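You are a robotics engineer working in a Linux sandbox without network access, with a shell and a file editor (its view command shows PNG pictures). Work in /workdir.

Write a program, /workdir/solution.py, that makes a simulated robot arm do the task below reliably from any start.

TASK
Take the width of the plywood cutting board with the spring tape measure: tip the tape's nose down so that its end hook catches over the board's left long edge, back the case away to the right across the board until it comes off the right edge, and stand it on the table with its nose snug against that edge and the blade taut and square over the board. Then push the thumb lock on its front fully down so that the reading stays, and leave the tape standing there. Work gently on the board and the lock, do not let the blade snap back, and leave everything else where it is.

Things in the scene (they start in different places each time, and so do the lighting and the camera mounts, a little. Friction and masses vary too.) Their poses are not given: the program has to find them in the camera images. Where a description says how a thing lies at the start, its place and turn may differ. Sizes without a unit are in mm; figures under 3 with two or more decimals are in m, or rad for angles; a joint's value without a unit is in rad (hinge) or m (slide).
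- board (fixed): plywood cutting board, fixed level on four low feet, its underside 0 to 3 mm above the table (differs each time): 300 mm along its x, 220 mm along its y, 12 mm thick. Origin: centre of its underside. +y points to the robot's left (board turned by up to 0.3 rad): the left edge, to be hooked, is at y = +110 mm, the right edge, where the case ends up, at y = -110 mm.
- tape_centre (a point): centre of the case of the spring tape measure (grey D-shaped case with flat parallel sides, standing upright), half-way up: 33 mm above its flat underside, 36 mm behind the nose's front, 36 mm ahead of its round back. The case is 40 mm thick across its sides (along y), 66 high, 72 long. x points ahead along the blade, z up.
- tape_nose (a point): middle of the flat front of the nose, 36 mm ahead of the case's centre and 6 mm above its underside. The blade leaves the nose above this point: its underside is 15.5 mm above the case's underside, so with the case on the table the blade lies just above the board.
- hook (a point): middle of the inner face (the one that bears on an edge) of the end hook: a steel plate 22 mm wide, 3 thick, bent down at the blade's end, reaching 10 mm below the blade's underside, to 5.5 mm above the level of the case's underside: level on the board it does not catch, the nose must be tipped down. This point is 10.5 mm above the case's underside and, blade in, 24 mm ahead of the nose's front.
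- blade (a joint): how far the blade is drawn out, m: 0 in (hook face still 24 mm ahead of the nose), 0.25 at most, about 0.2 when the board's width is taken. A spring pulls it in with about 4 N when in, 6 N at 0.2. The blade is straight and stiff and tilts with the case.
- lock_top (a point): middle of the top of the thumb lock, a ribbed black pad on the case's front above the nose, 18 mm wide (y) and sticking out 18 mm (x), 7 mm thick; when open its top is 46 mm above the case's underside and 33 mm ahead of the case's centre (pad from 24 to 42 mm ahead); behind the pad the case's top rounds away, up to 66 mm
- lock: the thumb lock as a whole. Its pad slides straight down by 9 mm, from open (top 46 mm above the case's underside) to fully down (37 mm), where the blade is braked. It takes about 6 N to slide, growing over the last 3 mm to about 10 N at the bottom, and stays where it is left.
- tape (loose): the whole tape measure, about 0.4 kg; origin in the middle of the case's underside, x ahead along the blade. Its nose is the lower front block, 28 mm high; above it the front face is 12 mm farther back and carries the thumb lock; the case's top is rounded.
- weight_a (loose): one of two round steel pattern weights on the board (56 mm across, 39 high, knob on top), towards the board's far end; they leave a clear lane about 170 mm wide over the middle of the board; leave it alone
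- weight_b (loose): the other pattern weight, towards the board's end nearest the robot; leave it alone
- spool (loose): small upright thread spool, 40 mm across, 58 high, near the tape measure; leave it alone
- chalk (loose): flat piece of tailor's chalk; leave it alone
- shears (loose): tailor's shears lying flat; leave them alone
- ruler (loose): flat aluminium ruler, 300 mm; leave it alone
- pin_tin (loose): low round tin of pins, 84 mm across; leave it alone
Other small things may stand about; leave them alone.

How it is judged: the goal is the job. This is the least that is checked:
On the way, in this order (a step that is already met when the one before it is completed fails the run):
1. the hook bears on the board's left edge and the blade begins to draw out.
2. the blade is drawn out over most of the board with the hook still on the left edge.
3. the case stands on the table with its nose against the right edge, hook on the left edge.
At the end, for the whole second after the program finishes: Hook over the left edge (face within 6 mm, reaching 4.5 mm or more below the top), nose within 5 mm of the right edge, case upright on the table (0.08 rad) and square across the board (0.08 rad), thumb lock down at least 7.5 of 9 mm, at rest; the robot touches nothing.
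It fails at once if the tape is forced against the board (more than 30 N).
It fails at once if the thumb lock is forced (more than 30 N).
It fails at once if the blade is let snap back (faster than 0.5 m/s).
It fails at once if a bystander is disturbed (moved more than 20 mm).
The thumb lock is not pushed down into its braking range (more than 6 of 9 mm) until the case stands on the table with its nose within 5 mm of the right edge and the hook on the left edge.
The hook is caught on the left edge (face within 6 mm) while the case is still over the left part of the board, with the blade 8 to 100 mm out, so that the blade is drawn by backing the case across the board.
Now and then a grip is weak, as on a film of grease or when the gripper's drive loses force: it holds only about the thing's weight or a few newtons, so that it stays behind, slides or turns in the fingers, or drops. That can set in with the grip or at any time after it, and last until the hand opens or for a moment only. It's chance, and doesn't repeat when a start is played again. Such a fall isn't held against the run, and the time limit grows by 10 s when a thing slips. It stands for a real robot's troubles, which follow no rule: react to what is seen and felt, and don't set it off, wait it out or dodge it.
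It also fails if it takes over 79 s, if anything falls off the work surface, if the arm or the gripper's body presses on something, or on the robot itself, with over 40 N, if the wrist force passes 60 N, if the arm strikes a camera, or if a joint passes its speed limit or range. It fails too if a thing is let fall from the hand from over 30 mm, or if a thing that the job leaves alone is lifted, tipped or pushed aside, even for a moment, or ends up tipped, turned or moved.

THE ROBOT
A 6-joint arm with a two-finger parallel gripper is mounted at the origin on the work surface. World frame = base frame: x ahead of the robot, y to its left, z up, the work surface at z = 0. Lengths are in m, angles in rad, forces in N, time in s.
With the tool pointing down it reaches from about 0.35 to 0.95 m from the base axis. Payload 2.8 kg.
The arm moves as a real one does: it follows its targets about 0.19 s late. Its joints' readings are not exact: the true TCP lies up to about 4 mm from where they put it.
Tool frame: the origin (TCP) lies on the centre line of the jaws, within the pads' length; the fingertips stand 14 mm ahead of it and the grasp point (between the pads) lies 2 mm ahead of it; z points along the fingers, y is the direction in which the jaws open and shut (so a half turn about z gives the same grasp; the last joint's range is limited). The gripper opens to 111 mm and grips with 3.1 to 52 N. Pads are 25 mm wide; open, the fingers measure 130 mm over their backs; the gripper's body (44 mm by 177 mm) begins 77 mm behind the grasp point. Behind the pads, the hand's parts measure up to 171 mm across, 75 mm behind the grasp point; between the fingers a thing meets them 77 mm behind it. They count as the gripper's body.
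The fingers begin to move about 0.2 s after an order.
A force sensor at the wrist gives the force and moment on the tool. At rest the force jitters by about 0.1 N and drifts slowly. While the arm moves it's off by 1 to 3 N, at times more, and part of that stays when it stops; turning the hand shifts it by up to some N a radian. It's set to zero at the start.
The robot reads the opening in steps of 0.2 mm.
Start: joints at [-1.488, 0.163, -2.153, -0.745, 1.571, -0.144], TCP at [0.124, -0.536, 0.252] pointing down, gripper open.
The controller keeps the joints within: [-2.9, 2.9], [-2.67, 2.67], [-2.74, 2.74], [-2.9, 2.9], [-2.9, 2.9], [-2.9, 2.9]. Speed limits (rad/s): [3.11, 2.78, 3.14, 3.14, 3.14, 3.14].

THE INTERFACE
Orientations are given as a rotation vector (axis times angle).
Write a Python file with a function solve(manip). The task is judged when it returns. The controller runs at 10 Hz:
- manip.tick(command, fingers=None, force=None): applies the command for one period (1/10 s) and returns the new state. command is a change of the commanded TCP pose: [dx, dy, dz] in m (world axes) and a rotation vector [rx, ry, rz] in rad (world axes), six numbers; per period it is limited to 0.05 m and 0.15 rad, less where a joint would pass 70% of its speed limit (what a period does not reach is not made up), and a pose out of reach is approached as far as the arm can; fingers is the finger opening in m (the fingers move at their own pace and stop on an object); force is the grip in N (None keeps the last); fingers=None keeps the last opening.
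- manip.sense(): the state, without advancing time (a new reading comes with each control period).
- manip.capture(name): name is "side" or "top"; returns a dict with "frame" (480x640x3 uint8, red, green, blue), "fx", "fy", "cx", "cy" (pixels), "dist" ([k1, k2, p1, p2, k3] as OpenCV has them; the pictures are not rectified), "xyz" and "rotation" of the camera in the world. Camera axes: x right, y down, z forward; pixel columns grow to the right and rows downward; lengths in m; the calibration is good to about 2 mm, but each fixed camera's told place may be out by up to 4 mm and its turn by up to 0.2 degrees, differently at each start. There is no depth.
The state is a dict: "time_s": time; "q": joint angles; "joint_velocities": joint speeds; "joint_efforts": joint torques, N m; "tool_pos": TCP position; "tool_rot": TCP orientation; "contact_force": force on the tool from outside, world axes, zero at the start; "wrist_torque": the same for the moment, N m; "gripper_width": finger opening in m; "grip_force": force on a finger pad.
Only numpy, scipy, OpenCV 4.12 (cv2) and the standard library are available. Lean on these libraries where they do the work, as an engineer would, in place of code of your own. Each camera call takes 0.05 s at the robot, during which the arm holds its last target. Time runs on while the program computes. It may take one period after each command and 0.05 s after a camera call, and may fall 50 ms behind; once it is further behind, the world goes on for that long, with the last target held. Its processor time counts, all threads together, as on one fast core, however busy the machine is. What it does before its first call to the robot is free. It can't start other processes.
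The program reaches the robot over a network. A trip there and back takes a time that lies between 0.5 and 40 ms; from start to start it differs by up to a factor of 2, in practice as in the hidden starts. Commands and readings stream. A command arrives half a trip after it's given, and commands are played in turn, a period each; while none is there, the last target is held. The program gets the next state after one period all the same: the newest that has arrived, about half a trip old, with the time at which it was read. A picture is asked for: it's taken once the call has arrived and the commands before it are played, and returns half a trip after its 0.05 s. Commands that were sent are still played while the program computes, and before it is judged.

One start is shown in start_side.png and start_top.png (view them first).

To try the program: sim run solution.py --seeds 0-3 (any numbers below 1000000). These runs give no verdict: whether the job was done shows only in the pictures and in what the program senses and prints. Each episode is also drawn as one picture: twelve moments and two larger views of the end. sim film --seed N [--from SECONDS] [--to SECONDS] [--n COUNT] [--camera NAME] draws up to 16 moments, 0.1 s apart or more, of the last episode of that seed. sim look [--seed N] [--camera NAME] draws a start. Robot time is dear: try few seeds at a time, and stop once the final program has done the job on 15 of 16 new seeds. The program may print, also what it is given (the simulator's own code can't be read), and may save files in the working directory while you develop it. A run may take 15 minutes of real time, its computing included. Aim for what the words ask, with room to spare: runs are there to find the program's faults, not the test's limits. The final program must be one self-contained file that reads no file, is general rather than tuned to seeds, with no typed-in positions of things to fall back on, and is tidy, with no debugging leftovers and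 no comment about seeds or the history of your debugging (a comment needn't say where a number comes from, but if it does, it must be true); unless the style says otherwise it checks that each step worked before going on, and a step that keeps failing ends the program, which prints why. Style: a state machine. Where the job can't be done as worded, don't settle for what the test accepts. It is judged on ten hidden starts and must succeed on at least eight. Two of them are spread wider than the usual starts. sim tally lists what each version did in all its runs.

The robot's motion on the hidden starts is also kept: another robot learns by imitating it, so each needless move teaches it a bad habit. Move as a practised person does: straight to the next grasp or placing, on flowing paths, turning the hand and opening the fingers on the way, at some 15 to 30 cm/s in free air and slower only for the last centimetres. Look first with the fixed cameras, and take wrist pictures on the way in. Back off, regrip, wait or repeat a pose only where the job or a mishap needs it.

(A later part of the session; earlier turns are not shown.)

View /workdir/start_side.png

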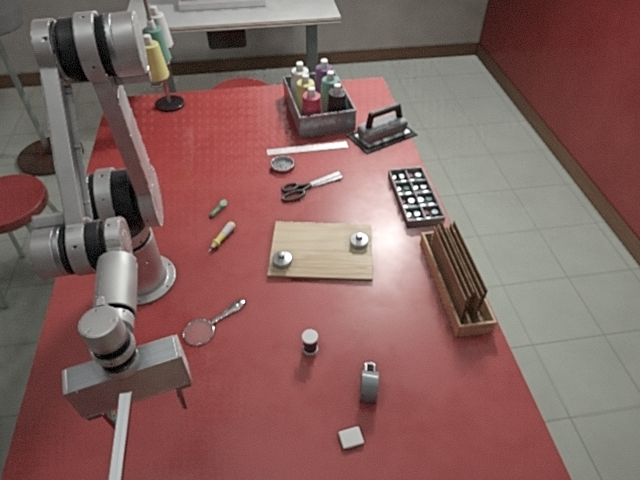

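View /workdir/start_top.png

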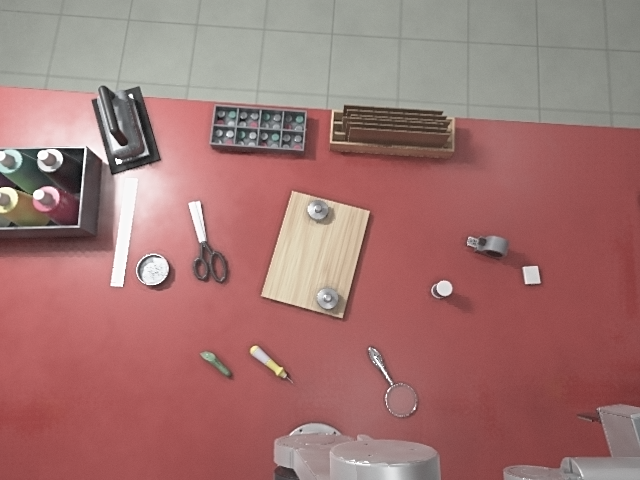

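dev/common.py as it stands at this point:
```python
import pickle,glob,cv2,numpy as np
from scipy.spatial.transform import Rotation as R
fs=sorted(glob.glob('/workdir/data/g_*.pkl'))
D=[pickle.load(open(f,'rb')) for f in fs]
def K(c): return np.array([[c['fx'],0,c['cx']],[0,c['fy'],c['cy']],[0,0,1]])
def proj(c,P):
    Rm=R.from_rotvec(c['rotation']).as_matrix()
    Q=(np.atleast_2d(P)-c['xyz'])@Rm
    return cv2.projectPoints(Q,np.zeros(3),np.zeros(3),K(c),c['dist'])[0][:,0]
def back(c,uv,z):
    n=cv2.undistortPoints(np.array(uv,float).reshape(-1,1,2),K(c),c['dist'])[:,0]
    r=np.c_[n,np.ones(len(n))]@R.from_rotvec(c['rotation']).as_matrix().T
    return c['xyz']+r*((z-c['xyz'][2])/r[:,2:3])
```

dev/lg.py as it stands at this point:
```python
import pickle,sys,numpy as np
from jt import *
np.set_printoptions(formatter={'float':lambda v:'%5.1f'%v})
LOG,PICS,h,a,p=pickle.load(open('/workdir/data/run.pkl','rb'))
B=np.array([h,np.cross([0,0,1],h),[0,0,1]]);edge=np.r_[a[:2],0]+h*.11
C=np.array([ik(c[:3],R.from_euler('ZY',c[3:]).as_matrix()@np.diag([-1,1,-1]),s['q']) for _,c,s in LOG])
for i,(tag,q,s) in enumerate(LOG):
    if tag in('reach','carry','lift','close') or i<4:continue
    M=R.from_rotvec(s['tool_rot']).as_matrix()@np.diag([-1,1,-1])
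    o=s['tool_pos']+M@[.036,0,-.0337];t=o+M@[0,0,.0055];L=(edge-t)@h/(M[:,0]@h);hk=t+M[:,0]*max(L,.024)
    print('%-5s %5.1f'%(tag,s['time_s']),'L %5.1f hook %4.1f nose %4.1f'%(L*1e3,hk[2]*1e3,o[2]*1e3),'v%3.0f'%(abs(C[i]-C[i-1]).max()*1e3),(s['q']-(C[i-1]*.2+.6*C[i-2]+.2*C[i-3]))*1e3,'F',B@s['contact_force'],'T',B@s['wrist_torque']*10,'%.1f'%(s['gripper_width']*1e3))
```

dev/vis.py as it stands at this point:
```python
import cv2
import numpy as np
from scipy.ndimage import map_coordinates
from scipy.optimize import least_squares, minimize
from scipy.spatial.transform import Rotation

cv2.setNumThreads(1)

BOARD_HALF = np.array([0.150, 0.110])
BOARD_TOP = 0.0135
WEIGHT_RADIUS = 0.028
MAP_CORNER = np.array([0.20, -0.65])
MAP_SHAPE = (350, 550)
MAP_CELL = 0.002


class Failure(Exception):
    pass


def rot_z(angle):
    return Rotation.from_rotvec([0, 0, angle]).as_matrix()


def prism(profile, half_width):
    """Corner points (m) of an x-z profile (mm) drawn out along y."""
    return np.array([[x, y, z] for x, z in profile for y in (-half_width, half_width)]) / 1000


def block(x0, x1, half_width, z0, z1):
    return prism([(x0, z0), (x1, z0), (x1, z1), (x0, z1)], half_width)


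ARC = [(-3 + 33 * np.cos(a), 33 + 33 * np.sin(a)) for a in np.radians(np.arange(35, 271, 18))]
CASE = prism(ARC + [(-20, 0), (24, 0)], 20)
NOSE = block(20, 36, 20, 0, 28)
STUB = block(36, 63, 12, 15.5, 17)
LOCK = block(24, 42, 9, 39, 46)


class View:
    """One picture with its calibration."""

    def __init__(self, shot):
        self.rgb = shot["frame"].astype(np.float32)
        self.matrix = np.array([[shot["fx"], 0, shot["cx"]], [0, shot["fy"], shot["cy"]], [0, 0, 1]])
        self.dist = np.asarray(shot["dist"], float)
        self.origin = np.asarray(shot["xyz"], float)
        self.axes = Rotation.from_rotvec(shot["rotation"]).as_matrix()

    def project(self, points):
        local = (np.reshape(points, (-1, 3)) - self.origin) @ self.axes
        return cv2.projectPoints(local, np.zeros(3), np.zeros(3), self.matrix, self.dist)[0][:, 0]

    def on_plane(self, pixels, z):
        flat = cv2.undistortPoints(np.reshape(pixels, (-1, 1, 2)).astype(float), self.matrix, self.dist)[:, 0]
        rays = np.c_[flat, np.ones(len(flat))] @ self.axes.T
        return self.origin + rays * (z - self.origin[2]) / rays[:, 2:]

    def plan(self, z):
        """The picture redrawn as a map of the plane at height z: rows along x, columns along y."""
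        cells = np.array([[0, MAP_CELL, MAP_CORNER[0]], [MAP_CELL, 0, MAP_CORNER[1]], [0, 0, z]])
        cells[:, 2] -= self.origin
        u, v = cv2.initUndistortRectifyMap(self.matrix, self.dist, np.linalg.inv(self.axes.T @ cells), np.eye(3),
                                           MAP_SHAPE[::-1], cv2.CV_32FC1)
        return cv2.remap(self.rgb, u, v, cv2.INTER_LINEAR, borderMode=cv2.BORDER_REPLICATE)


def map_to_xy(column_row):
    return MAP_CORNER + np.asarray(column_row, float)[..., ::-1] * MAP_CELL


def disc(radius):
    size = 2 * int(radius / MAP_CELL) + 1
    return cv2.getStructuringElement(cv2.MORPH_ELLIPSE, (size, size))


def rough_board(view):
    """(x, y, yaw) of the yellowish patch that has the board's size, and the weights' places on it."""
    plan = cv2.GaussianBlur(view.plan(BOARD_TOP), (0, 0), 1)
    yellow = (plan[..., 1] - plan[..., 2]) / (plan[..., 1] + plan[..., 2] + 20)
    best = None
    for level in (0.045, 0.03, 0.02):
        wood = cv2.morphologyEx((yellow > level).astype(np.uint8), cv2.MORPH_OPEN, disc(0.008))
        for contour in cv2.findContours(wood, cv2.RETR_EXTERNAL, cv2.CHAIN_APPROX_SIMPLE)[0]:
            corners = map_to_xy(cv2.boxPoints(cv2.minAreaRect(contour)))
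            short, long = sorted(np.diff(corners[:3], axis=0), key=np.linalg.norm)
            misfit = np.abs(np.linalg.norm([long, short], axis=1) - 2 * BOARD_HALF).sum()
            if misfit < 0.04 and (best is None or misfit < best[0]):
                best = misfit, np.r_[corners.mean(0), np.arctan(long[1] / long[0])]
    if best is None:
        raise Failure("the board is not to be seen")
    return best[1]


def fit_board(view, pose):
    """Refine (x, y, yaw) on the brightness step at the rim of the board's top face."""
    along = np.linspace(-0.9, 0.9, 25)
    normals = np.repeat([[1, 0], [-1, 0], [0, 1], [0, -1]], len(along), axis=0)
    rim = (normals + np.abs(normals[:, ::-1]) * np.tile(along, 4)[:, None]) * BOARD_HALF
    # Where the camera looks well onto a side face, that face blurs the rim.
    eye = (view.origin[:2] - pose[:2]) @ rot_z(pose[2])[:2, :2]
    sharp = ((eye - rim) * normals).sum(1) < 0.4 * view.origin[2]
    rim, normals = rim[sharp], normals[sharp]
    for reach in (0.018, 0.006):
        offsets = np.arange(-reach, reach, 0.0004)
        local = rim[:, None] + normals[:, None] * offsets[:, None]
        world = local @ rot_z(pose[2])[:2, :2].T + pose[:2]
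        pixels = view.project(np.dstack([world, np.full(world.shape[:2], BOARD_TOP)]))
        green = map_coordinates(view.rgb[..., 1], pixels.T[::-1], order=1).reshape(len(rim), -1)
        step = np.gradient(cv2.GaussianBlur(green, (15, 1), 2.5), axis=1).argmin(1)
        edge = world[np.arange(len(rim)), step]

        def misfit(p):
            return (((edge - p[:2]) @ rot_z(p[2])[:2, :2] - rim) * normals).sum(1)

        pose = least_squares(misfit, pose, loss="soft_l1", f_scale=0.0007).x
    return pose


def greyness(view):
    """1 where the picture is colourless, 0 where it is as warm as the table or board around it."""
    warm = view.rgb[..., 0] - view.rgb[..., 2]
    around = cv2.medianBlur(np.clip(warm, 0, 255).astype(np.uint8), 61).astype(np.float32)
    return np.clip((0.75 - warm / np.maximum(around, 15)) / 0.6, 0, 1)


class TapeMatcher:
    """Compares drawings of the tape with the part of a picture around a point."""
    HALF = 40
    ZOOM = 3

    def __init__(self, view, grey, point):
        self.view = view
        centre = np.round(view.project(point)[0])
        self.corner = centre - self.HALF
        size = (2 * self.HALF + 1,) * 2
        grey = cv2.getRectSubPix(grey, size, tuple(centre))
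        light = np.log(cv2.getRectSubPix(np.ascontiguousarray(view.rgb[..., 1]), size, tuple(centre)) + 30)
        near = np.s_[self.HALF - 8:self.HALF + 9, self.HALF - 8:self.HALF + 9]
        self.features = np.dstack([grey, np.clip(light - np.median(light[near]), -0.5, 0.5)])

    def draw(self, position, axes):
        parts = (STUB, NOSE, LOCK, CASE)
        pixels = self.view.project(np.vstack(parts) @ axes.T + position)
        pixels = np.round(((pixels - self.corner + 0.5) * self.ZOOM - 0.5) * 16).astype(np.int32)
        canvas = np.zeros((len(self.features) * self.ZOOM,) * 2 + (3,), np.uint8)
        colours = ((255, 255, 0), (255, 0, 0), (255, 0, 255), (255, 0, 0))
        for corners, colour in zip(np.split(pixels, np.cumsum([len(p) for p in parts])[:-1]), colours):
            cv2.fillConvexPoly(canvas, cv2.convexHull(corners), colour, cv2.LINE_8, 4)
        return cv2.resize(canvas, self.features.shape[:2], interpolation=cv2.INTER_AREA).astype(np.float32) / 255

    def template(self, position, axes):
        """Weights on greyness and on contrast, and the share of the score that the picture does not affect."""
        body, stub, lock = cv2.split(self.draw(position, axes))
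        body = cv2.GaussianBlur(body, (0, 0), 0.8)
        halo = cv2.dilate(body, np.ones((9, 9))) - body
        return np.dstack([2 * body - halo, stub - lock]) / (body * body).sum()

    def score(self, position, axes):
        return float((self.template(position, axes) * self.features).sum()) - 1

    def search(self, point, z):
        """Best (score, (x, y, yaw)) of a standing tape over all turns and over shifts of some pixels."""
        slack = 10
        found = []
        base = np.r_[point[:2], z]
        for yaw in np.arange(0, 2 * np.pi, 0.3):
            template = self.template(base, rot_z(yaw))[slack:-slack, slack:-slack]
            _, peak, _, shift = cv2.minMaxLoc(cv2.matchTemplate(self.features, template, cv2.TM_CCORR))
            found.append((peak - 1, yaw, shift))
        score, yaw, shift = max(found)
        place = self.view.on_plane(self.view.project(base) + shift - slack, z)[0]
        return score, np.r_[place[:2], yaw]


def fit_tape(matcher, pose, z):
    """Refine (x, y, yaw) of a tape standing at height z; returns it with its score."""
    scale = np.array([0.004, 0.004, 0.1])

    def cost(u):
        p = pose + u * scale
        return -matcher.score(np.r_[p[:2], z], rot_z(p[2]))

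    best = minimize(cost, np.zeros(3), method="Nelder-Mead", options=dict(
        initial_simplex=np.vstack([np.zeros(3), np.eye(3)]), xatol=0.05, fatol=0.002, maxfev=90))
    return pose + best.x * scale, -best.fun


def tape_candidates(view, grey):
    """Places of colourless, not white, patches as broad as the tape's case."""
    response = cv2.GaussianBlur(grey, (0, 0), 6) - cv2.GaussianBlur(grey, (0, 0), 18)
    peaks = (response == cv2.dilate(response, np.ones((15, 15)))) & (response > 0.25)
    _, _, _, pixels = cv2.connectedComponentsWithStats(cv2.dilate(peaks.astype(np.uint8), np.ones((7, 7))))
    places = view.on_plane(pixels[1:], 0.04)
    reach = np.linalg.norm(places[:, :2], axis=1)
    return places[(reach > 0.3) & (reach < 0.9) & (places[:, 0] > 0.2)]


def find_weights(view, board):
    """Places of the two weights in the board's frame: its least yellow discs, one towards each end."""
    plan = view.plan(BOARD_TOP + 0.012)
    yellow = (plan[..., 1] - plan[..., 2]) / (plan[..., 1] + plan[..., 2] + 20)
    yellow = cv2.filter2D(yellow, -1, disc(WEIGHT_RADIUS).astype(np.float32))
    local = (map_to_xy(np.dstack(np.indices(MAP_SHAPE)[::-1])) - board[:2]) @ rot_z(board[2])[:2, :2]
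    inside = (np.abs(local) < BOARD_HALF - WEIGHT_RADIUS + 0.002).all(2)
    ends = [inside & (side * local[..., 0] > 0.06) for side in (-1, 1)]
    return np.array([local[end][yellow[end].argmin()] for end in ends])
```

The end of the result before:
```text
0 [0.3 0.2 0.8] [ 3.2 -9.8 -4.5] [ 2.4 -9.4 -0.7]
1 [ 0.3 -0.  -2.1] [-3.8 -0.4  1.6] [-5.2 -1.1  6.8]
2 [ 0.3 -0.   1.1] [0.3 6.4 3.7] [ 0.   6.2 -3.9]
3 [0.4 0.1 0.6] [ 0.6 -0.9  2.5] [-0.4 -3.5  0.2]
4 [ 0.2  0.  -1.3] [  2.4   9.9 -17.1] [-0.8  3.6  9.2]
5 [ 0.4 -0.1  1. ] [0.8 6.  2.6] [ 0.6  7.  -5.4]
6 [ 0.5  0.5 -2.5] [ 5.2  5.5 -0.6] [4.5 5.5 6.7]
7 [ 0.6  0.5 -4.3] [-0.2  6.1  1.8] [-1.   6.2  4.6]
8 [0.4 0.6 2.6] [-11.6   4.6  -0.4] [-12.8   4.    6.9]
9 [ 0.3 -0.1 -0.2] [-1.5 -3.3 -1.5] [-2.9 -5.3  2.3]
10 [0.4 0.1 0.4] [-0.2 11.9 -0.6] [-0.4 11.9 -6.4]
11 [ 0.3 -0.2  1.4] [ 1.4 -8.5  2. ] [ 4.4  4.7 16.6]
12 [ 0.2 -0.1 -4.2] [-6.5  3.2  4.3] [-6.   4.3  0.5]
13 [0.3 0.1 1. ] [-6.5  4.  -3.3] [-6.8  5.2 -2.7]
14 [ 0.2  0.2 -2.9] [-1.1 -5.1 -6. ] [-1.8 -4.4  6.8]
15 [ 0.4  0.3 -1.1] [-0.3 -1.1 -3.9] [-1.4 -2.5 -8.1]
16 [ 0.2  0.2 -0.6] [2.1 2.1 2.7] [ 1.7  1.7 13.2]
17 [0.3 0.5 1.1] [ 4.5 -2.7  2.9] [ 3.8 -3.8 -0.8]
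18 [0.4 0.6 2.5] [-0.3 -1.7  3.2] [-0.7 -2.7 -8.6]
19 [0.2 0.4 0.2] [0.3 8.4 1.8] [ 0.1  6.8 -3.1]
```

```bash
cd /workdir; cat > solution.py <<'E'
"""Take the width of the cutting board with the spring tape measure.

A state machine:  look -> grasp -> carry -> hook -> draw -> seat -> release -> press -> inspect.
A mishap in any state leads to `recover`, which leaves the tape standing, and from there to `look_again`.

A hand pose is (x, y, z, yaw, pitch): the TCP's place, the heading of the tape held between the fingers,
and how far its nose is tipped down.
"""
from collections import deque

import cv2
import numpy as np
from scipy.ndimage import map_coordinates, maximum_filter1d
from scipy.optimize import least_squares, minimize
from scipy.spatial.transform import Rotation

cv2.setNumThreads(1)

# The things (m)
BOARD_HALF = np.array([0.150, 0.110])
BOARD_WIDTH = 2 * BOARD_HALF[1]
BOARD_TOP = 0.0135
WEIGHT_RADIUS = 0.028
TALLEST_BYSTANDER = 0.058
CASE_WIDTH = 0.040
NOSE_AHEAD = 0.036          # of the case's centre
STUB_LENGTH = 0.024         # from nose to hook, blade in
HOOK_TIP = 0.0055           # above the case's underside
LOCK_TOP = 0.046
LOCK_TRAVEL = 0.009

# The robot
PERIOD = 0.1
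FINGERTIP = 0.014
TOOL_IN_TAPE = np.diag([-1.0, 1.0, -1.0])
JOINT_AXES = np.array([[0, 0, 1], [0, 1, 0], [0, -1, 0], [0, 1, 0], [0, 0, 1], [0, -1, 0]], float)
LINKS = np.array([[0, 0.079, 0.297], [0, 0, 0.416], [0, 0, 0.351], [0, 0, 0.219], [0, -0.218, 0], [0, 0, 0]])
SLACK = np.array([0, 0.01, 0.01, 0.01, 0, 0])   # rad lost on reversing, by the joints that set the height

# The job (m, N)
GRIP_HEIGHT = 0.033
GRIP_FORCE = 45.0
OPENING = 0.066
OVERREACH = 0.012           # of the hook beyond the left edge as it comes down
NOSE_GAP = 0.006            # between nose and right edge as the case comes down
PRESS_AHEAD = 0.0075        # of the fingertips' centre beyond the nose: their rear half covers the lock
MAX_MISHAPS = 4

# Maps of the table
MAP_CORNER = np.array([0.20, -0.65])
MAP_SHAPE = (350, 550)
MAP_CELL = 0.002

UP = np.array([0, 0, 1.0, 0, 0])


class Mishap(Exception):
    """A step went wrong; the job can be tried again."""


class Failure(Exception):
    """The job cannot go on."""


def tape_axes(yaw, pitch=0.0):
    return Rotation.from_euler("ZY", [yaw, pitch]).as_matrix()


def turn(yaw):
    return tape_axes(yaw)[:2, :2]


# ---------------------------------------------------------------- seeing

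def prism(profile, half_width):
    """Corner points (m) of an x-z profile (mm) drawn out along y."""
    return np.array([[x, y, z] for x, z in profile for y in (-half_width, half_width)]) / 1000


def block(x0, x1, half_width, z0, z1):
    return prism([(x0, z0), (x1, z0), (x1, z1), (x0, z1)], half_width)


ROUND_BACK = [(-3 + 33 * np.cos(a), 33 + 33 * np.sin(a)) for a in np.radians(np.arange(35, 271, 18))]
# Convex parts of the tape from the lowest up, each with its colour as (body, bright, dark).
TAPE_PARTS = (
    (block(36, 63, 12, 15.5, 17), (255, 255, 0)),
    (block(20, 36, 20, 0, 28), (255, 0, 0)),
    (block(24, 42, 9, 39, 46), (255, 0, 255)),
    (prism(ROUND_BACK + [(-20, 0), (24, 0)], 20), (255, 0, 0)),
)


class View:
    """One picture with its calibration."""

    def __init__(self, shot):
        self.rgb = shot["frame"].astype(np.float32)
        self.matrix = np.array([[shot["fx"], 0, shot["cx"]], [0, shot["fy"], shot["cy"]], [0, 0, 1]])
        self.dist = np.asarray(shot["dist"], float)
        self.origin = np.asarray(shot["xyz"], float)
        self.axes = Rotation.from_rotvec(shot["rotation"]).as_matrix()

    def project(self, points):
        local = (np.reshape(points, (-1, 3)) - self.origin) @ self.axes
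        return cv2.projectPoints(local, np.zeros(3), np.zeros(3), self.matrix, self.dist)[0][:, 0]

    def on_plane(self, pixels, z):
        flat = cv2.undistortPoints(np.reshape(pixels, (-1, 1, 2)).astype(float), self.matrix, self.dist)[:, 0]
        rays = np.c_[flat, np.ones(len(flat))] @ self.axes.T
        return self.origin + rays * (z - self.origin[2]) / rays[:, 2:]

    def plan(self, image, z):
        """An image of this view redrawn as a map of the plane at height z: rows along x, columns along y."""
        cells = np.array([[0, MAP_CELL, MAP_CORNER[0]], [MAP_CELL, 0, MAP_CORNER[1]], [0, 0, z]])
        cells[:, 2] -= self.origin
        u, v = cv2.initUndistortRectifyMap(self.matrix, self.dist, np.linalg.inv(self.axes.T @ cells), np.eye(3),
                                           MAP_SHAPE[::-1], cv2.CV_32FC1)
        return cv2.remap(image, u, v, cv2.INTER_LINEAR, borderMode=cv2.BORDER_REPLICATE)

    def tint_at(self, xy, z):
        """Green less blue, which is high on wood even in glare, at points of the plane at height z."""
        pixels = self.project(np.dstack([xy, np.full(xy.shape[:2], z)]))
        return map_coordinates(self.rgb[..., 1] - self.rgb[..., 2], pixels.T[::-1], order=1).reshape(xy.shape[:2])

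    def yellowness(self):
        green, blue = self.rgb[..., 1], self.rgb[..., 2]
        return (green - blue) / (green + blue + 20)

    def greyness(self):
        """1 where the picture is colourless, 0 where it is as warm as the table or board around it."""
        warm = self.rgb[..., 0] - self.rgb[..., 2]
        around = cv2.medianBlur(np.clip(warm, 0, 255).astype(np.uint8), 61).astype(np.float32)
        return np.clip((0.75 - warm / np.maximum(around, 15)) / 0.6, 0, 1)


def map_to_xy(row_column):
    return MAP_CORNER + np.asarray(row_column, float) * MAP_CELL


def disc(radius):
    size = 2 * int(radius / MAP_CELL) + 1
    return cv2.getStructuringElement(cv2.MORPH_ELLIPSE, (size, size))


def find_board(view):
    """Rough (x, y, yaw) of the yellowish patch that has the board's size."""
    yellow = cv2.GaussianBlur(view.plan(view.yellowness(), BOARD_TOP), (0, 0), 1)
    found = []
    for level in (0.06, 0.045, 0.03, 0.02):
        wood = cv2.morphologyEx((yellow > level).astype(np.uint8), cv2.MORPH_OPEN, disc(0.008))
        for contour in cv2.findContours(wood, cv2.RETR_EXTERNAL, cv2.CHAIN_APPROX_SIMPLE)[0]:
            corners = map_to_xy(cv2.boxPoints(cv2.minAreaRect(contour))[:, ::-1])
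            short, long = sorted(np.diff(corners[:3], axis=0), key=np.linalg.norm)
            misfit = np.abs(np.linalg.norm([long, short], axis=1) - 2 * BOARD_HALF).sum()
            if misfit < 0.04:
                found.append((misfit, *corners.mean(0), np.arctan(long[1] / long[0])))
    if not found:
        raise Failure("the board is not to be seen")
    return np.array(min(found)[1:])


def fit_board(view, pose):
    """Refine (x, y, yaw) on the change of tint at the rim of the board's top face."""
    along = np.linspace(-0.9, 0.9, 25)
    normals = np.repeat([[1, 0], [-1, 0], [0, 1], [0, -1]], len(along), axis=0)
    rim = (normals + np.abs(normals[:, ::-1]) * np.tile(along, 4)[:, None]) * BOARD_HALF
    # Where the camera looks well onto a side face, that face blurs the rim.
    eye = (view.origin[:2] - pose[:2]) @ turn(pose[2])
    sharp = ((eye - rim) * normals).sum(1) < 0.4 * view.origin[2]
    rim, normals = rim[sharp], normals[sharp]
    for reach in (0.022, 0.010):
        local = rim[:, None] + normals[:, None] * np.arange(-reach, reach, 0.0004)[:, None]
        world = local @ turn(pose[2]).T + pose[:2]
        profiles = cv2.GaussianBlur(view.tint_at(world, BOARD_TOP), (31, 1), 5)
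        edge = world[np.arange(len(rim)), np.gradient(profiles, axis=1).argmin(1)]
        pose = least_squares(lambda p: (((edge - p[:2]) @ turn(p[2]) - rim) * normals).sum(1),
                             pose, loss="soft_l1", f_scale=0.0007).x
    return pose


def find_lane(view, board, clutter):
    """Board x of a line between the weights with room for the case beyond the right edge."""
    yellow = cv2.filter2D(view.plan(view.yellowness(), BOARD_TOP + 0.012), -1, disc(WEIGHT_RADIUS).astype(np.float32))
    local = (map_to_xy(np.dstack(np.indices(MAP_SHAPE))) - board[:2]) @ turn(board[2])
    inside = (np.abs(local) < BOARD_HALF - WEIGHT_RADIUS + 0.002).all(2)
    ends = [inside & (side * local[..., 0] > 0.06) for side in (-1, 1)]
    near, far = (local[end][yellow[end].argmin(), 0] for end in ends)

    clutter = (clutter - board[:2]) @ turn(board[2])
    beyond = -clutter[:, 1] - BOARD_HALF[1]
    in_the_way = clutter[(beyond > 0.005) & (beyond < 0.1), 0]
    middle = (near + far) / 2
    lanes = middle + np.linspace(-1, 1, 15) * max(0, (far - near) / 2 - WEIGHT_RADIUS - 0.055)
    return max(lanes, key=lambda x: np.abs(in_the_way - x).min(initial=0.055) - 0.1 * abs(x - middle))


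def find_clutter(view, grey, tape):
    """Places (x, y) of everything that is neither table nor wood, the tape apart."""
    solid = cv2.morphologyEx((view.plan(grey, 0.03) > 0.6).astype(np.uint8), cv2.MORPH_OPEN, disc(0.004))
    places = map_to_xy(2 * np.argwhere(solid[::2, ::2]))
    local = (places - tape[:2]) @ turn(tape[2])
    return places[(np.abs(local - [0.012, 0]) > [0.07, 0.04]).any(1)]


class TapeMatcher:
    """Compares drawings of the tape, standing at height z, with the part of a picture around a point."""
    HALF = 40
    ZOOM = 3

    def __init__(self, view, grey, point, z):
        self.view, self.point, self.z = view, point, z
        centre = np.round(view.project(point)[0])
        self.corner = centre - self.HALF
        size = (2 * self.HALF + 1,) * 2
        light = np.log(cv2.getRectSubPix(np.ascontiguousarray(view.rgb[..., 1]), size, tuple(centre)) + 30)
        contrast = light - np.median(light[self.HALF - 8:self.HALF + 9, self.HALF - 8:self.HALF + 9])
        self.features = np.dstack([cv2.getRectSubPix(grey, size, tuple(centre)), np.clip(contrast, -0.5, 0.5)])

    def template(self, pose):
        """Weights that reward a grey body with colour around it, a bright blade and a dark lock."""
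        axes = tape_axes(pose[2])
        canvas = np.zeros((len(self.features) * self.ZOOM,) * 2 + (3,), np.uint8)
        for corners, colour in TAPE_PARTS:
            pixels = self.view.project(corners @ axes.T + [pose[0], pose[1], self.z])
            pixels = np.round(((pixels - self.corner + 0.5) * self.ZOOM - 0.5) * 16).astype(np.int32)
            cv2.fillConvexPoly(canvas, cv2.convexHull(pixels), colour, cv2.LINE_8, 4)
        drawing = cv2.resize(canvas, self.features.shape[:2], interpolation=cv2.INTER_AREA)
        body, bright, dark = cv2.split(drawing.astype(np.float32) / 255)
        body = cv2.GaussianBlur(body, (0, 0), 0.8)
        halo = cv2.dilate(body, np.ones((9, 9))) - body
        return np.dstack([2 * body - halo, bright - dark]) / (body * body).sum()

    def search(self):
        """Best (score, (x, y, yaw)) over all turns and over shifts of some pixels."""
        margin = 10
        found = []
        for yaw in np.arange(0, 2 * np.pi, 0.3):
            template = self.template([*self.point[:2], yaw])[margin:-margin, margin:-margin]
            _, peak, _, shift = cv2.minMaxLoc(cv2.matchTemplate(self.features, template, cv2.TM_CCORR))
            found.append((peak - 1, yaw, shift))
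        score, yaw, shift = max(found)
        pixel = self.view.project([*self.point[:2], self.z]) + shift - margin
        return score, np.r_[self.view.on_plane(pixel, self.z)[0, :2], yaw]

    def refine(self, pose):
        scale = np.array([0.004, 0.004, 0.1])
        best = minimize(lambda u: 1 - float((self.template(pose + u * scale) * self.features).sum()), np.zeros(3),
                        method="Nelder-Mead", options=dict(initial_simplex=np.vstack([np.zeros(3), np.eye(3)]),
                                                           xatol=0.05, fatol=0.002, maxfev=90))
        return -best.fun, pose + best.x * scale


def on_board(xy, board):
    return (np.abs((xy - board[:2]) @ turn(board[2])) < BOARD_HALF).all()


def find_tape(view, grey, board):
    """((x, y, yaw), height of what it stands on) of the upright tape, or None."""
    response = cv2.GaussianBlur(grey, (0, 0), 6) - cv2.GaussianBlur(grey, (0, 0), 18)
    peaks = (response == cv2.dilate(response, np.ones((15, 15)))) & (response > 0.25)
    pixels = cv2.connectedComponentsWithStats(cv2.dilate(peaks.astype(np.uint8), np.ones((7, 7))))[3]
    found = []
    for point in view.on_plane(pixels[1:], 0.04):
        left_of_board = ((point[:2] - board[:2]) @ turn(board[2]))[1] > BOARD_HALF[1] + 0.04
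        if point[0] > 0.15 and 0.3 < np.hypot(*point[:2]) < 0.9 and not left_of_board:
            matcher = TapeMatcher(view, grey, point, BOARD_TOP if on_board(point[:2], board) else 0.0)
            found.append((*matcher.search(), matcher))
    found.sort(key=lambda match: -match[0])
    refined = [(*matcher.refine(pose), matcher.z) for _, pose, matcher in found[:2]]
    score, pose, z = max(refined, key=lambda match: match[0], default=(0, None, 0))
    return (pose, z) if score > 0.68 else None


def blade_lies_across(view, board, lane):
    """Whether a colourless strip with wood on both sides runs square across the board near the lane."""
    x, y = np.meshgrid(lane + np.arange(-0.04, 0.0401, 0.002), np.linspace(-0.06, 0.1, 17))
    tint = view.tint_at(np.dstack([x, y]) @ turn(board[2]).T + board[:2], BOARD_TOP + 0.003)
    flanks = np.minimum(tint[:, :-24], tint[:, 24:])
    strip = (flanks > 10) & (tint[:, 12:-12] < 0.6 * flanks)
    return strip.mean(0).max() > 0.5


# ---------------------------------------------------------------- moving

def skeleton(q):
    """The joints' places, the last one being the TCP, and their axes."""
    frame, places, axes = np.eye(3), [np.zeros(3)], []
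    for axis, link, angle in zip(JOINT_AXES, LINKS, q):
        axes.append(frame @ axis)
        frame = frame @ cv2.Rodrigues(axis * angle)[0]
        places.append(places[-1] + frame @ link)
    return np.array(places[:-1]), np.array(axes)


def jacobian(q):
    places, axes = skeleton(q)
    return np.vstack([np.cross(axes, places[-1] - places).T, axes.T])


def tool_rotation(pose):
    return Rotation.from_matrix(tape_axes(*pose[3:]) @ TOOL_IN_TAPE)


class Arm:
    """Streams smoothed hand poses to the robot. Successive moves blend into each other."""
    SMOOTHING = np.array([1, 3, 4, 3, 1]) / 12

    def __init__(self, manip):
        self.manip = manip
        self.state = manip.sense()
        self.sent_place = np.array(self.state["tool_pos"])
        self.sent_rotation = Rotation.from_rotvec(self.state["tool_rot"])
        self.expected = self.pose           # where the lagging arm should be by now
        self.forces = deque([self.force], 4)
        self.fingers = self.grip = None
        self.exact = False                  # whether the joints' slack is made up for
        self.senses = np.zeros(6)           # which way each joint last ran
        self.kick = np.zeros(6)
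        self.lift = 0.0                     # added to the commanded height
        self.halt()

    @property
    def pose(self):
        ahead = Rotation.from_rotvec(self.state["tool_rot"]).apply(TOOL_IN_TAPE[0])
        yaw = np.arctan2(-ahead[0], ahead[1]) + np.pi / 2
        return np.r_[self.state["tool_pos"], yaw, -np.arcsin(ahead[2])]

    @property
    def force(self):
        return np.array(self.state["contact_force"])

    @property
    def steady_force(self):
        return np.median(self.forces, axis=0)

    @property
    def width(self):
        return self.state["gripper_width"]

    def halt(self):
        """Drop the part of the motion that the arm has not yet made."""
        self.goal = self.target = self.expected
        self.recent = deque([self.goal] * len(self.SMOOTHING), len(self.SMOOTHING))

    def slack_correction(self, target):
        """A joint that reverses stands still at first; give it a head start that then fades."""
        jac = jacobian(self.state["q"])
        twist = np.r_[target[:3] - self.target[:3], (tool_rotation(target) * tool_rotation(self.target).inv()).as_rotvec()]
        rates = np.linalg.lstsq(jac, twist, rcond=1e-3)[0]
        senses = np.where(np.abs(rates) > 1e-4, np.sign(rates), self.senses)
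        self.kick = 0.9 * self.kick + self.exact * 0.7 * SLACK * senses * (senses * self.senses < 0)
        self.senses = senses
        return jac @ self.kick

    def tick(self):
        self.recent.append(self.goal)
        target = self.SMOOTHING @ np.array(self.recent)
        correction = self.slack_correction(target)
        place = target[:3] + correction[:3] + [0, 0, self.lift]
        rotation = Rotation.from_rotvec(correction[3:]) * tool_rotation(target)
        command = np.r_[place - self.sent_place, (rotation * self.sent_rotation.inv()).as_rotvec()]
        self.state = self.manip.tick(command, fingers=self.fingers, force=self.grip)
        self.sent_place, self.sent_rotation = place, rotation
        self.expected = (self.expected + self.target) / 2
        self.target = target
        self.forces.append(self.force)

    def move(self, *legs, turn_rate=0.8):
        """Run through (pose, speed) legs, yielding after every period."""
        poses = np.array([self.goal] + [pose for pose, _ in legs])
        steps = np.diff(poses, axis=0)
        times = np.r_[0, np.cumsum(np.maximum(np.linalg.norm(steps[:, :3], axis=1) / [speed for _, speed in legs],
                                              np.linalg.norm(steps[:, 3:], axis=1) / turn_rate))]
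        for time in np.linspace(0, times[-1], max(1, round(times[-1] / PERIOD)) + 1)[1:]:
            self.goal = np.array([np.interp(time, times, column) for column in poses.T])
            self.tick()
            yield

    def settle(self, periods=5):
        """Let the motion run out, yielding after every period."""
        for _ in range(periods):
            self.tick()
            yield

    def hides(self, eye, point, radius):
        """Whether the arm comes between a camera and the surroundings of a point."""
        places = skeleton(self.state["q"])[0]
        along = np.linspace(places[1:-1], places[2:], 6).reshape(-1, 3)
        scale = (eye[2] - point[2]) / (eye[2] - along[:, 2])
        seen_at = eye[:2] + (along[:, :2] - eye[:2]) * scale[:, None]
        return (np.linalg.norm(seen_at - point[:2], axis=1) < radius + 0.07 * scale).any()


# ---------------------------------------------------------------- the job

class Job:
    """The states. Each does one step, checks it and returns the next state."""

    def __init__(self, manip):
        self.manip = manip
        self.arm = Arm(manip)
        self.lookout = self.arm.pose
        self.free_force = np.zeros(3)       # the sensor's reading with the tape held and touching nothing
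        self.grip_height = GRIP_HEIGHT
        self.holding = self.hooked = False

    def run(self):
        state, mishaps = self.look, 0
        while state:
            try:
                state = state()
            except Mishap as mishap:
                mishaps += 1
                print(f"{state.__name__}: {mishap}")
                if mishaps > MAX_MISHAPS:
                    raise Failure(f"{mishaps} mishaps, the last one: {mishap}") from None
                state = self.recover

    # -- geometry. `span` is the length from the nose to the hook's face.

    def hand_for(self, span, hook_z, nose_z, beyond=0.0):
        """Hand pose with the hook's tip at the left edge (or beyond it) and the nose's lower corner at nose_z."""
        pitch = np.arcsin((nose_z - hook_z) / np.hypot(span, HOOK_TIP)) + np.arctan2(HOOK_TIP, span)
        tip = self.edge + beyond * self.across + [0, 0, hook_z]
        to_hand = [-NOSE_AHEAD - span, 0, self.grip_height - HOOK_TIP]
        return np.r_[tip + tape_axes(self.heading, pitch) @ to_hand, self.heading, pitch]

    def drawn_to(self, span):
        """Hand pose on the way across: the hook well down the edge, the nose just clear of the board."""
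        spans = [STUB_LENGTH, 0.08]
        return self.hand_for(span, np.interp(span, spans, [0.0065, 0.005]), np.interp(span, spans, [0.0185, 0.021]))

    def draw_legs(self, start, end):
        spans = np.linspace(start, end, int(abs(end - start) / 0.004) + 2)
        return [(self.drawn_to(span), np.interp(span, [STUB_LENGTH, 0.13], [0.02, 0.08])) for span in spans]

    def span_and_hook_z(self, pose):
        """For a hand pose: the span that would reach the left edge, and the height of the hook's tip."""
        axes = tape_axes(*pose[3:])
        root = pose[:3] + axes @ [NOSE_AHEAD, 0, HOOK_TIP - self.grip_height]
        span = (self.edge - root) @ self.across / (axes[:, 0] @ self.across)
        return span, root[2] + axes[2, 0] * max(span, STUB_LENGTH)

    def carry_legs(self, start, end):
        """A low arc from one hand pose to above another, raised where it passes over something."""
        length = np.linalg.norm((end - start)[:2])
        poses = np.linspace(start, end, int(length / 0.01) + 2)
        swept = [(np.abs((self.clutter - pose[:2]) @ turn(pose[3]) - [0.012, 0]) < [0.07, 0.047]).all(1).any()
                 for pose in poses]
        floor = np.where(maximum_filter1d(swept, 5), TALLEST_BYSTANDER + 0.017, BOARD_TOP + 0.022)
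        hook_drop = (NOSE_AHEAD + STUB_LENGTH) * np.sin(poses[:, 4]) + (self.grip_height - HOOK_TIP) * np.cos(poses[:, 4])
        needed = floor + np.maximum(hook_drop, self.grip_height)
        way = np.linspace(0, length, len(poses))
        poses[:, 2] = (needed - 0.4 * np.abs(way - way[:, None])).max(1)
        return [(poses[0], 0.15)] + [(pose, 0.25) for pose in poses[1:]]

    # -- feeling

    @property
    def tension(self):
        return (self.arm.force - self.free_force) @ self.across

    @property
    def support(self):
        return (self.arm.force - self.free_force)[2]

    @property
    def case_in_fingers(self):
        return abs(self.arm.width - CASE_WIDTH) < 0.004

    def watched(self, motion, limit=18.0):
        """Pass on a motion's periods, giving it up at a collision or when the grip fails."""
        for _ in motion:
            if np.linalg.norm(self.arm.force - self.free_force) > limit:
                raise Mishap("ran into something")
            if self.holding and not self.case_in_fingers:
                raise Mishap("the tape has slipped out of the fingers")
            if self.holding and self.arm.state["grip_force"] < 0.4 * GRIP_FORCE:
                raise Mishap("the grip has gone weak")
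            yield

    def go(self, *legs):
        for _ in self.watched(self.arm.move(*legs)):
            pass

    def wait(self, periods=5):
        for _ in self.watched(self.arm.settle(periods)):
            pass

    def go_until(self, reached, *legs, limit=18.0):
        """Move until a condition is met and stop there. Returns whether it was met."""
        for motion in (self.arm.move(*legs), self.arm.settle(4)):
            for _ in self.watched(motion, limit):
                if reached():
                    self.arm.halt()
                    return True
        return False

    def keep_hook_down(self):
        """Trim the hand's height towards the planned hook height, but yield if the tape bears on the board."""
        error = self.span_and_hook_z(self.arm.pose)[1] - self.span_and_hook_z(self.arm.expected)[1]
        change = 0.00015 * (self.support - 3) if self.support > 4 else -0.1 * error
        self.arm.lift = np.clip(self.arm.lift + change, -0.008, 0.008)

    def pull(self, *legs):
        """Move with the blade out and check that it stays taut."""
        slack = 0
        for _ in self.watched(self.arm.move(*legs, turn_rate=0.3)):
            self.keep_hook_down()
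            slack = slack + 1 if self.tension < 1.5 else 0
            if slack > 2:
                raise Mishap("the blade's pull is gone")

    def let_go(self):
        self.holding = self.hooked = self.arm.exact = False
        self.arm.fingers = OPENING
        self.free_force = np.zeros(3)
        for _ in self.arm.settle(10):
            if self.arm.width > CASE_WIDTH + 0.008:
                break
        else:
            raise Failure("the fingers do not open")
        self.arm.goal = self.arm.goal + self.arm.lift * UP
        self.arm.lift = 0.0

    # -- states

    def look(self):
        top, side = View(self.manip.capture("top")), View(self.manip.capture("side"))
        board = fit_board(top, find_board(top))
        self.boards = {"top": board, "side": fit_board(side, board)}
        # Both cameras are a little off, so the truth is likely between them.
        self.top_error = np.clip(0.4 * (self.boards["side"] - board)[:2], -0.006, 0.006)
        grey = top.greyness()
        found = find_tape(top, grey, board)
        if found is None:
            raise Failure("the tape measure is not to be seen standing")
        clutter = find_clutter(top, grey, found[0])
        self.clutter = clutter + self.top_error
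        self.lane = find_lane(top, board, clutter)
        self.heading = board[2] + np.pi / 2
        self.across = tape_axes(self.heading)[:, 0]
        self.seen_edge = np.r_[board[:2] + self.top_error + turn(board[2]) @ [self.lane, BOARD_HALF[1]], 0]
        self.aim_at(*found)
        return self.grasp

    def aim_at(self, tape, stand_z):
        yaw = self.heading + (tape[2] - self.heading + np.pi) % (2 * np.pi) - np.pi
        self.pick = np.r_[tape[:2] + self.top_error, stand_z + GRIP_HEIGHT, yaw, 0]
        self.edge = self.seen_edge

    def grasp(self):
        arm = self.arm
        arm.fingers, arm.grip = OPENING, GRIP_FORCE
        self.go((self.pick + 0.08 * UP, 0.28), (self.pick + 0.03 * UP, 0.15), (self.pick, 0.08))
        self.wait(3)
        arm.fingers = 0.0
        if not self.go_until(lambda: arm.state["grip_force"] > 0.7 * GRIP_FORCE, (self.pick, 1.0), limit=30.0):
            self.wait(2)
        if not self.case_in_fingers or arm.state["grip_force"] < 0.7 * GRIP_FORCE:
            raise Mishap("the fingers have no firm hold of the case")
        self.grip_height = GRIP_HEIGHT + arm.pose[2] - self.pick[2]
        self.holding = True
        return self.carry

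    def carry(self):
        empty = self.arm.steady_force
        over_edge = self.hand_for(STUB_LENGTH, 0.0065, 0.0185, OVERREACH + 0.003)
        self.go(*self.carry_legs(self.pick, over_edge), (over_edge + 0.022 * UP, 0.1))
        self.free_force = self.arm.steady_force
        if (empty - self.free_force)[2] < 1.5:
            raise Mishap("the tape's weight is not felt")
        return self.hook

    def hook(self):
        arm = self.arm
        beyond_edge = self.hand_for(STUB_LENGTH, 0.0065, 0.0185, OVERREACH)
        for _ in self.watched(arm.move((beyond_edge + 0.01 * UP, 0.04), (beyond_edge, 0.025))):
            if self.support > 6:
                raise Mishap("the tape meets the board too early")
        self.free_force = arm.steady_force
        arm.exact = True
        for _ in self.watched(arm.move(*self.draw_legs(STUB_LENGTH, 0.045), turn_rate=0.3)):
            self.keep_hook_down()
            if self.tension > 2:
                break
        else:
            raise Mishap("the hook has not caught")
        # The pull tells where the edge really is.
        drawn = self.span_and_hook_z(arm.pose)[0] - STUB_LENGTH - 0.002
        self.edge = self.edge - drawn * np.cos(arm.pose[4]) * self.across
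        self.hooked = True
        return self.draw

    def draw(self):
        span = max(self.span_and_hook_z(self.arm.goal)[0] + 0.003, STUB_LENGTH)
        self.pull(*self.draw_legs(span, BOARD_WIDTH + NOSE_GAP))
        return self.seat

    def seat(self):
        arm = self.arm
        span = BOARD_WIDTH + NOSE_GAP
        self.pull((self.hand_for(span, 0.005, 0.017), 0.015), (self.hand_for(span, HOOK_TIP, 0.003), 0.025))
        arm.exact = False
        taut = (arm.steady_force - self.free_force) @ self.across
        if not self.go_until(lambda: self.tension < taut - 2.5,
                             (self.hand_for(span, HOOK_TIP, 0.003, 0.004), 0.012),
                             (self.hand_for(span, HOOK_TIP, 0.002, 0.022), 0.005)):
            raise Mishap("the nose does not meet the right edge")
        span = self.span_and_hook_z(arm.pose)[0]
        if abs(span - BOARD_WIDTH) > 0.008:
            raise Mishap("the nose is stopped away from the right edge")
        self.edge = self.edge - (span - BOARD_WIDTH) * self.across
        weight_borne = self.support + 4.5
        self.go_until(lambda: self.support > weight_borne, (arm.goal - 0.005 * UP, 0.008), limit=25.0)
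        return self.release

    def release(self):
        self.let_go()
        self.go((self.arm.goal + 0.012 * UP, 0.12), (self.over_lock(0.008, -0.015), 0.12))
        return self.press

    def over_lock(self, height, ahead=0.0):
        """Hand pose with the fingertips at a height over the open lock."""
        place = self.edge + (PRESS_AHEAD + ahead - BOARD_WIDTH) * self.across
        return np.r_[place[:2], LOCK_TOP + FINGERTIP + height, self.heading, 0]

    def press(self):
        arm = self.arm
        arm.fingers, arm.grip = 0.0, 20.0
        ahead, first_touch = 0.0, -np.inf
        for _ in range(4):
            self.go((self.over_lock(0.016, ahead), 0.1), (self.over_lock(0.008, ahead), 0.04))
            self.go_until(lambda: arm.width < 0.004, (arm.goal, 1.0))
            self.free_force = arm.steady_force
            stop = None
            if self.go_until(lambda: self.support > 2.5, (self.over_lock(-0.012, ahead), 0.012)):
                first_touch = max(first_touch, arm.pose[2])
                stop = self.push_lock_home(first_touch, ahead)
            if stop is not None and first_touch - stop > LOCK_TRAVEL - 0.002:
                return self.inspect
            # An early stop is the case's top, behind the lock; no stop means the fingers passed in front of it.
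            ahead += -0.007 if stop is None else 0.006
        raise Failure("the thumb lock does not go down")

    def push_lock_home(self, touch_z, ahead):
        """Push on, ever slower, until something hard stops the fingers. Returns the TCP's height there, or None."""
        arm = self.arm
        touch = arm.goal[2] - arm.pose[2] + touch_z - LOCK_TOP - FINGERTIP

        def hard_stop():
            rise = (arm.forces[-1] - arm.forces[-2])[2]
            return self.support > 15 or (self.support > 10 and rise > 1.5)

        if self.go_until(hard_stop, (self.over_lock(touch - 0.0075, ahead), 0.012),
                         (self.over_lock(touch - 0.014, ahead), 0.0035), limit=25.0):
            return arm.pose[2]
        return None

    def inspect(self):
        for _ in self.arm.move((self.arm.goal + 0.11 * UP, 0.2)):
            pass
        self.wait(4)
        if not self.blade_seen():
            raise Failure("the lock is down, but the blade is not to be seen across the board")
        print("The tape stands locked at the right edge, its blade across the board.")
        return None

    def blade_seen(self):
        return any(blade_lies_across(View(self.manip.capture(name)), self.boards[name], self.lane)
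                   for name in ("side", "top"))

    def recover(self):
        """Let the blade in gently, stand the tape somewhere safe and take the hand off it."""
        arm = self.arm
        arm.halt()
        held, hooked = self.holding and self.case_in_fingers, self.hooked
        self.holding = self.hooked = False
        if held:
            past_edge = hooked and self.span_and_hook_z(arm.pose)[0] > BOARD_WIDTH - 0.004
            if hooked and not past_edge:
                self.rewind()
            arm.exact = False
            if not past_edge and self.case_in_fingers:
                self.put_down()
        self.let_go()
        clear = np.r_[arm.goal[:2], max(arm.goal[2], 0.125), arm.goal[3:]]
        for _ in arm.move((clear, 0.15)):
            pass
        return self.look_again

    def rewind(self):
        span = max(self.span_and_hook_z(self.arm.pose)[0], STUB_LENGTH)
        for _ in self.arm.move(*self.draw_legs(span, STUB_LENGTH), turn_rate=0.5):
            self.keep_hook_down()
            if not self.case_in_fingers or np.linalg.norm(self.arm.force - self.free_force) > 20:
                self.arm.halt()
                return

    def put_down(self):
        """Stand the tape in the lane if it is over the board, else where it was taken from."""
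        arm = self.arm
        place = self.pick
        if on_board(arm.goal[:2] - 0.03 * self.across[:2], self.boards["top"]):
            place = np.r_[(self.seen_edge - 0.1 * self.across)[:2], BOARD_TOP + GRIP_HEIGHT, self.heading, 0]
        if np.linalg.norm((place - arm.goal)[:2]) > 0.01:
            for _ in arm.move(*self.carry_legs(arm.goal, place)):
                if not self.case_in_fingers:
                    arm.halt()
                    return
        hanging = min(arm.steady_force[2], -3.0)
        legs = (np.r_[place[:2], min(arm.goal[2], place[2] + 0.03), place[3:]], 0.08), (place - 0.01 * UP, 0.02)
        for _ in arm.move(*legs):
            if arm.force[2] > hanging + 5 or not self.case_in_fingers:
                break
        arm.halt()

    def look_again(self):
        """Move aside just until the top camera sees the tape, and go on from how it stands."""
        arm = self.arm
        lost_at = np.r_[arm.goal[:2], 0.03]
        eye = np.asarray(self.manip.capture("top")["xyz"], float)
        for radius in (0.12, np.inf):
            for _ in arm.move((self.lookout, 0.28)):
                if not arm.hides(eye, lost_at, radius):
                    break
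            self.wait()
            if self.blade_seen():
                self.go((self.over_lock(0.06), 0.28))
                return self.press
            top = View(self.manip.capture("top"))
            found = find_tape(top, top.greyness(), self.boards["top"])
            if found:
                self.aim_at(*found)
                return self.grasp
        raise Failure("the tape measure is not to be seen standing upright")


def solve(manip):
    try:
        Job(manip).run()
    except Failure as failure:
        print(f"Giving up: {failure}.")
E
cat > dev/wrap.py <<'E'

import pickle,sys,time
class Spy:
    def __init__(s,m): s.m=m;s.log=[];s.job=None;s.pics=[]
    def sense(s): return s.m.sense()
    def capture(s,n):
        c=s.m.capture(n);s.pics.append((n,len(s.log),c));return c
    def tick(s,c,fingers=None,force=None):
        f=sys._getframe();names=[]
        while f: names.append(f.f_code.co_name);f=f.f_back
        tag=names[names.index('run')-1]
        fingers,force=inject(s,tag,fingers,force)
        st=s.m.tick(c,fingers=fingers,force=force);j=s.job;a=j.arm
        s.log.append(dict(tag=tag,st=st,cmd=c,exp=a.expected,tgt=a.target,lift=a.lift,kick=a.kick.copy(),edge=j.edge,gh=j.grip_height,free=j.free_force));return st
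def inject(s,tag,fingers,force): return fingers,force
#INJECT
def solve(manip):
    s=Spy(manip);j=s.job=Job(s)
    try: j.run()
    except Failure as e: print('Giving up',e)
    finally:
        s.capture('top');s.capture('side')
        pickle.dump(dict(log=s.log,pics=s.pics,**{k:v for k,v in j.__dict__.items() if k not in('manip','arm')}),open('/workdir/data/r_%d.pkl'%time.time_ns(),'wb'))
        print('board',j.boards['top'].round(3),'pick',j.pick.round(3),'lane %.3f'%j.lane)
E
cat > dev/run.sh <<'E'
cd /workdir; cat solution.py dev/wrap.py > dev/w.py; sim run dev/w.py --seeds $1
E
cat > dev/lg.py <<'E'
import pickle,sys,glob,numpy as np
from scipy.spatial.transform import Rotation as R
np.set_printoptions(formatter={'float':lambda v:'%5.1f'%v},linewidth=200)
def load(k): return pickle.load(open(sorted(glob.glob('/workdir/data/r_*.pkl'))[k],'rb'))
def rows(d):
    h=d['across'];B=np.array([h,np.cross([0,0,1],h),[0,0,1]])
    for r in d['log']:
        s=r['st'];M=R.from_rotvec(s['tool_rot']).as_matrix()@np.diag([-1,1,-1])
        o=s['tool_pos']+M@[.036,0,-r['gh']];t=o+M@[0,0,.0055];L=(d['seen_edge']-t)@h/(M[:,0]@h);L2=(r['edge']-t)@h/(M[:,0]@h);hk=t+M[:,0]*max(L2,.024)
        yield dict(tag=r['tag'],t=s['time_s'],L=L*1e3,L2=L2*1e3,hook=hk[2]*1e3,nose=o[2]*1e3,z=s['tool_pos'][2]*1e3,lift=r['lift']*1e3,kick=r['kick'][1:4]*1e3,F=B@s['contact_force'],T=B@s['wrist_torque']*10,w=s['gripper_width']*1e3,g=s['grip_force'],lat=(s['tool_pos']-d['seen_edge'])@B[1]*1e3,free=B@r['free'])
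if __name__=='__main__':
    for r in rows(load(int(sys.argv[1]))):
        if len(sys.argv)>2 and r['tag'] not in sys.argv[2].split(','): continue
        print('%-5.5s %4.1f L%6.1f %6.1f hk%5.1f no%5.1f z%5.1f lat%5.1f lift%4.1f'%tuple(r[k] for k in('tag','t','L','L2','hook','nose','z','lat','lift')),r['kick'],'F',r['F'],'T',r['T'],'%.1f %.0f'%(r['w'],r['g']))
E
cd dev; cat > t4.py <<'E'
from common import *
import sys,time;sys.path.insert(0,'..')
from solution import *
for i,d in enumerate(D):
    t0=time.process_time();t=View(d['top']);b=fit_board(t,find_board(t));g=t.greyness();f=find_tape(t,g,b);c=find_clutter(t,g,f[0])
    print(i,f[0].round(3),len(c),'lane %.3f'%find_lane(t,b,c),blade_lies_across(t,b,0),'%.2f'%(time.process_time()-t0))
E
python3 t4.py && bash run.sh 0 && python3 lg.py -1
```

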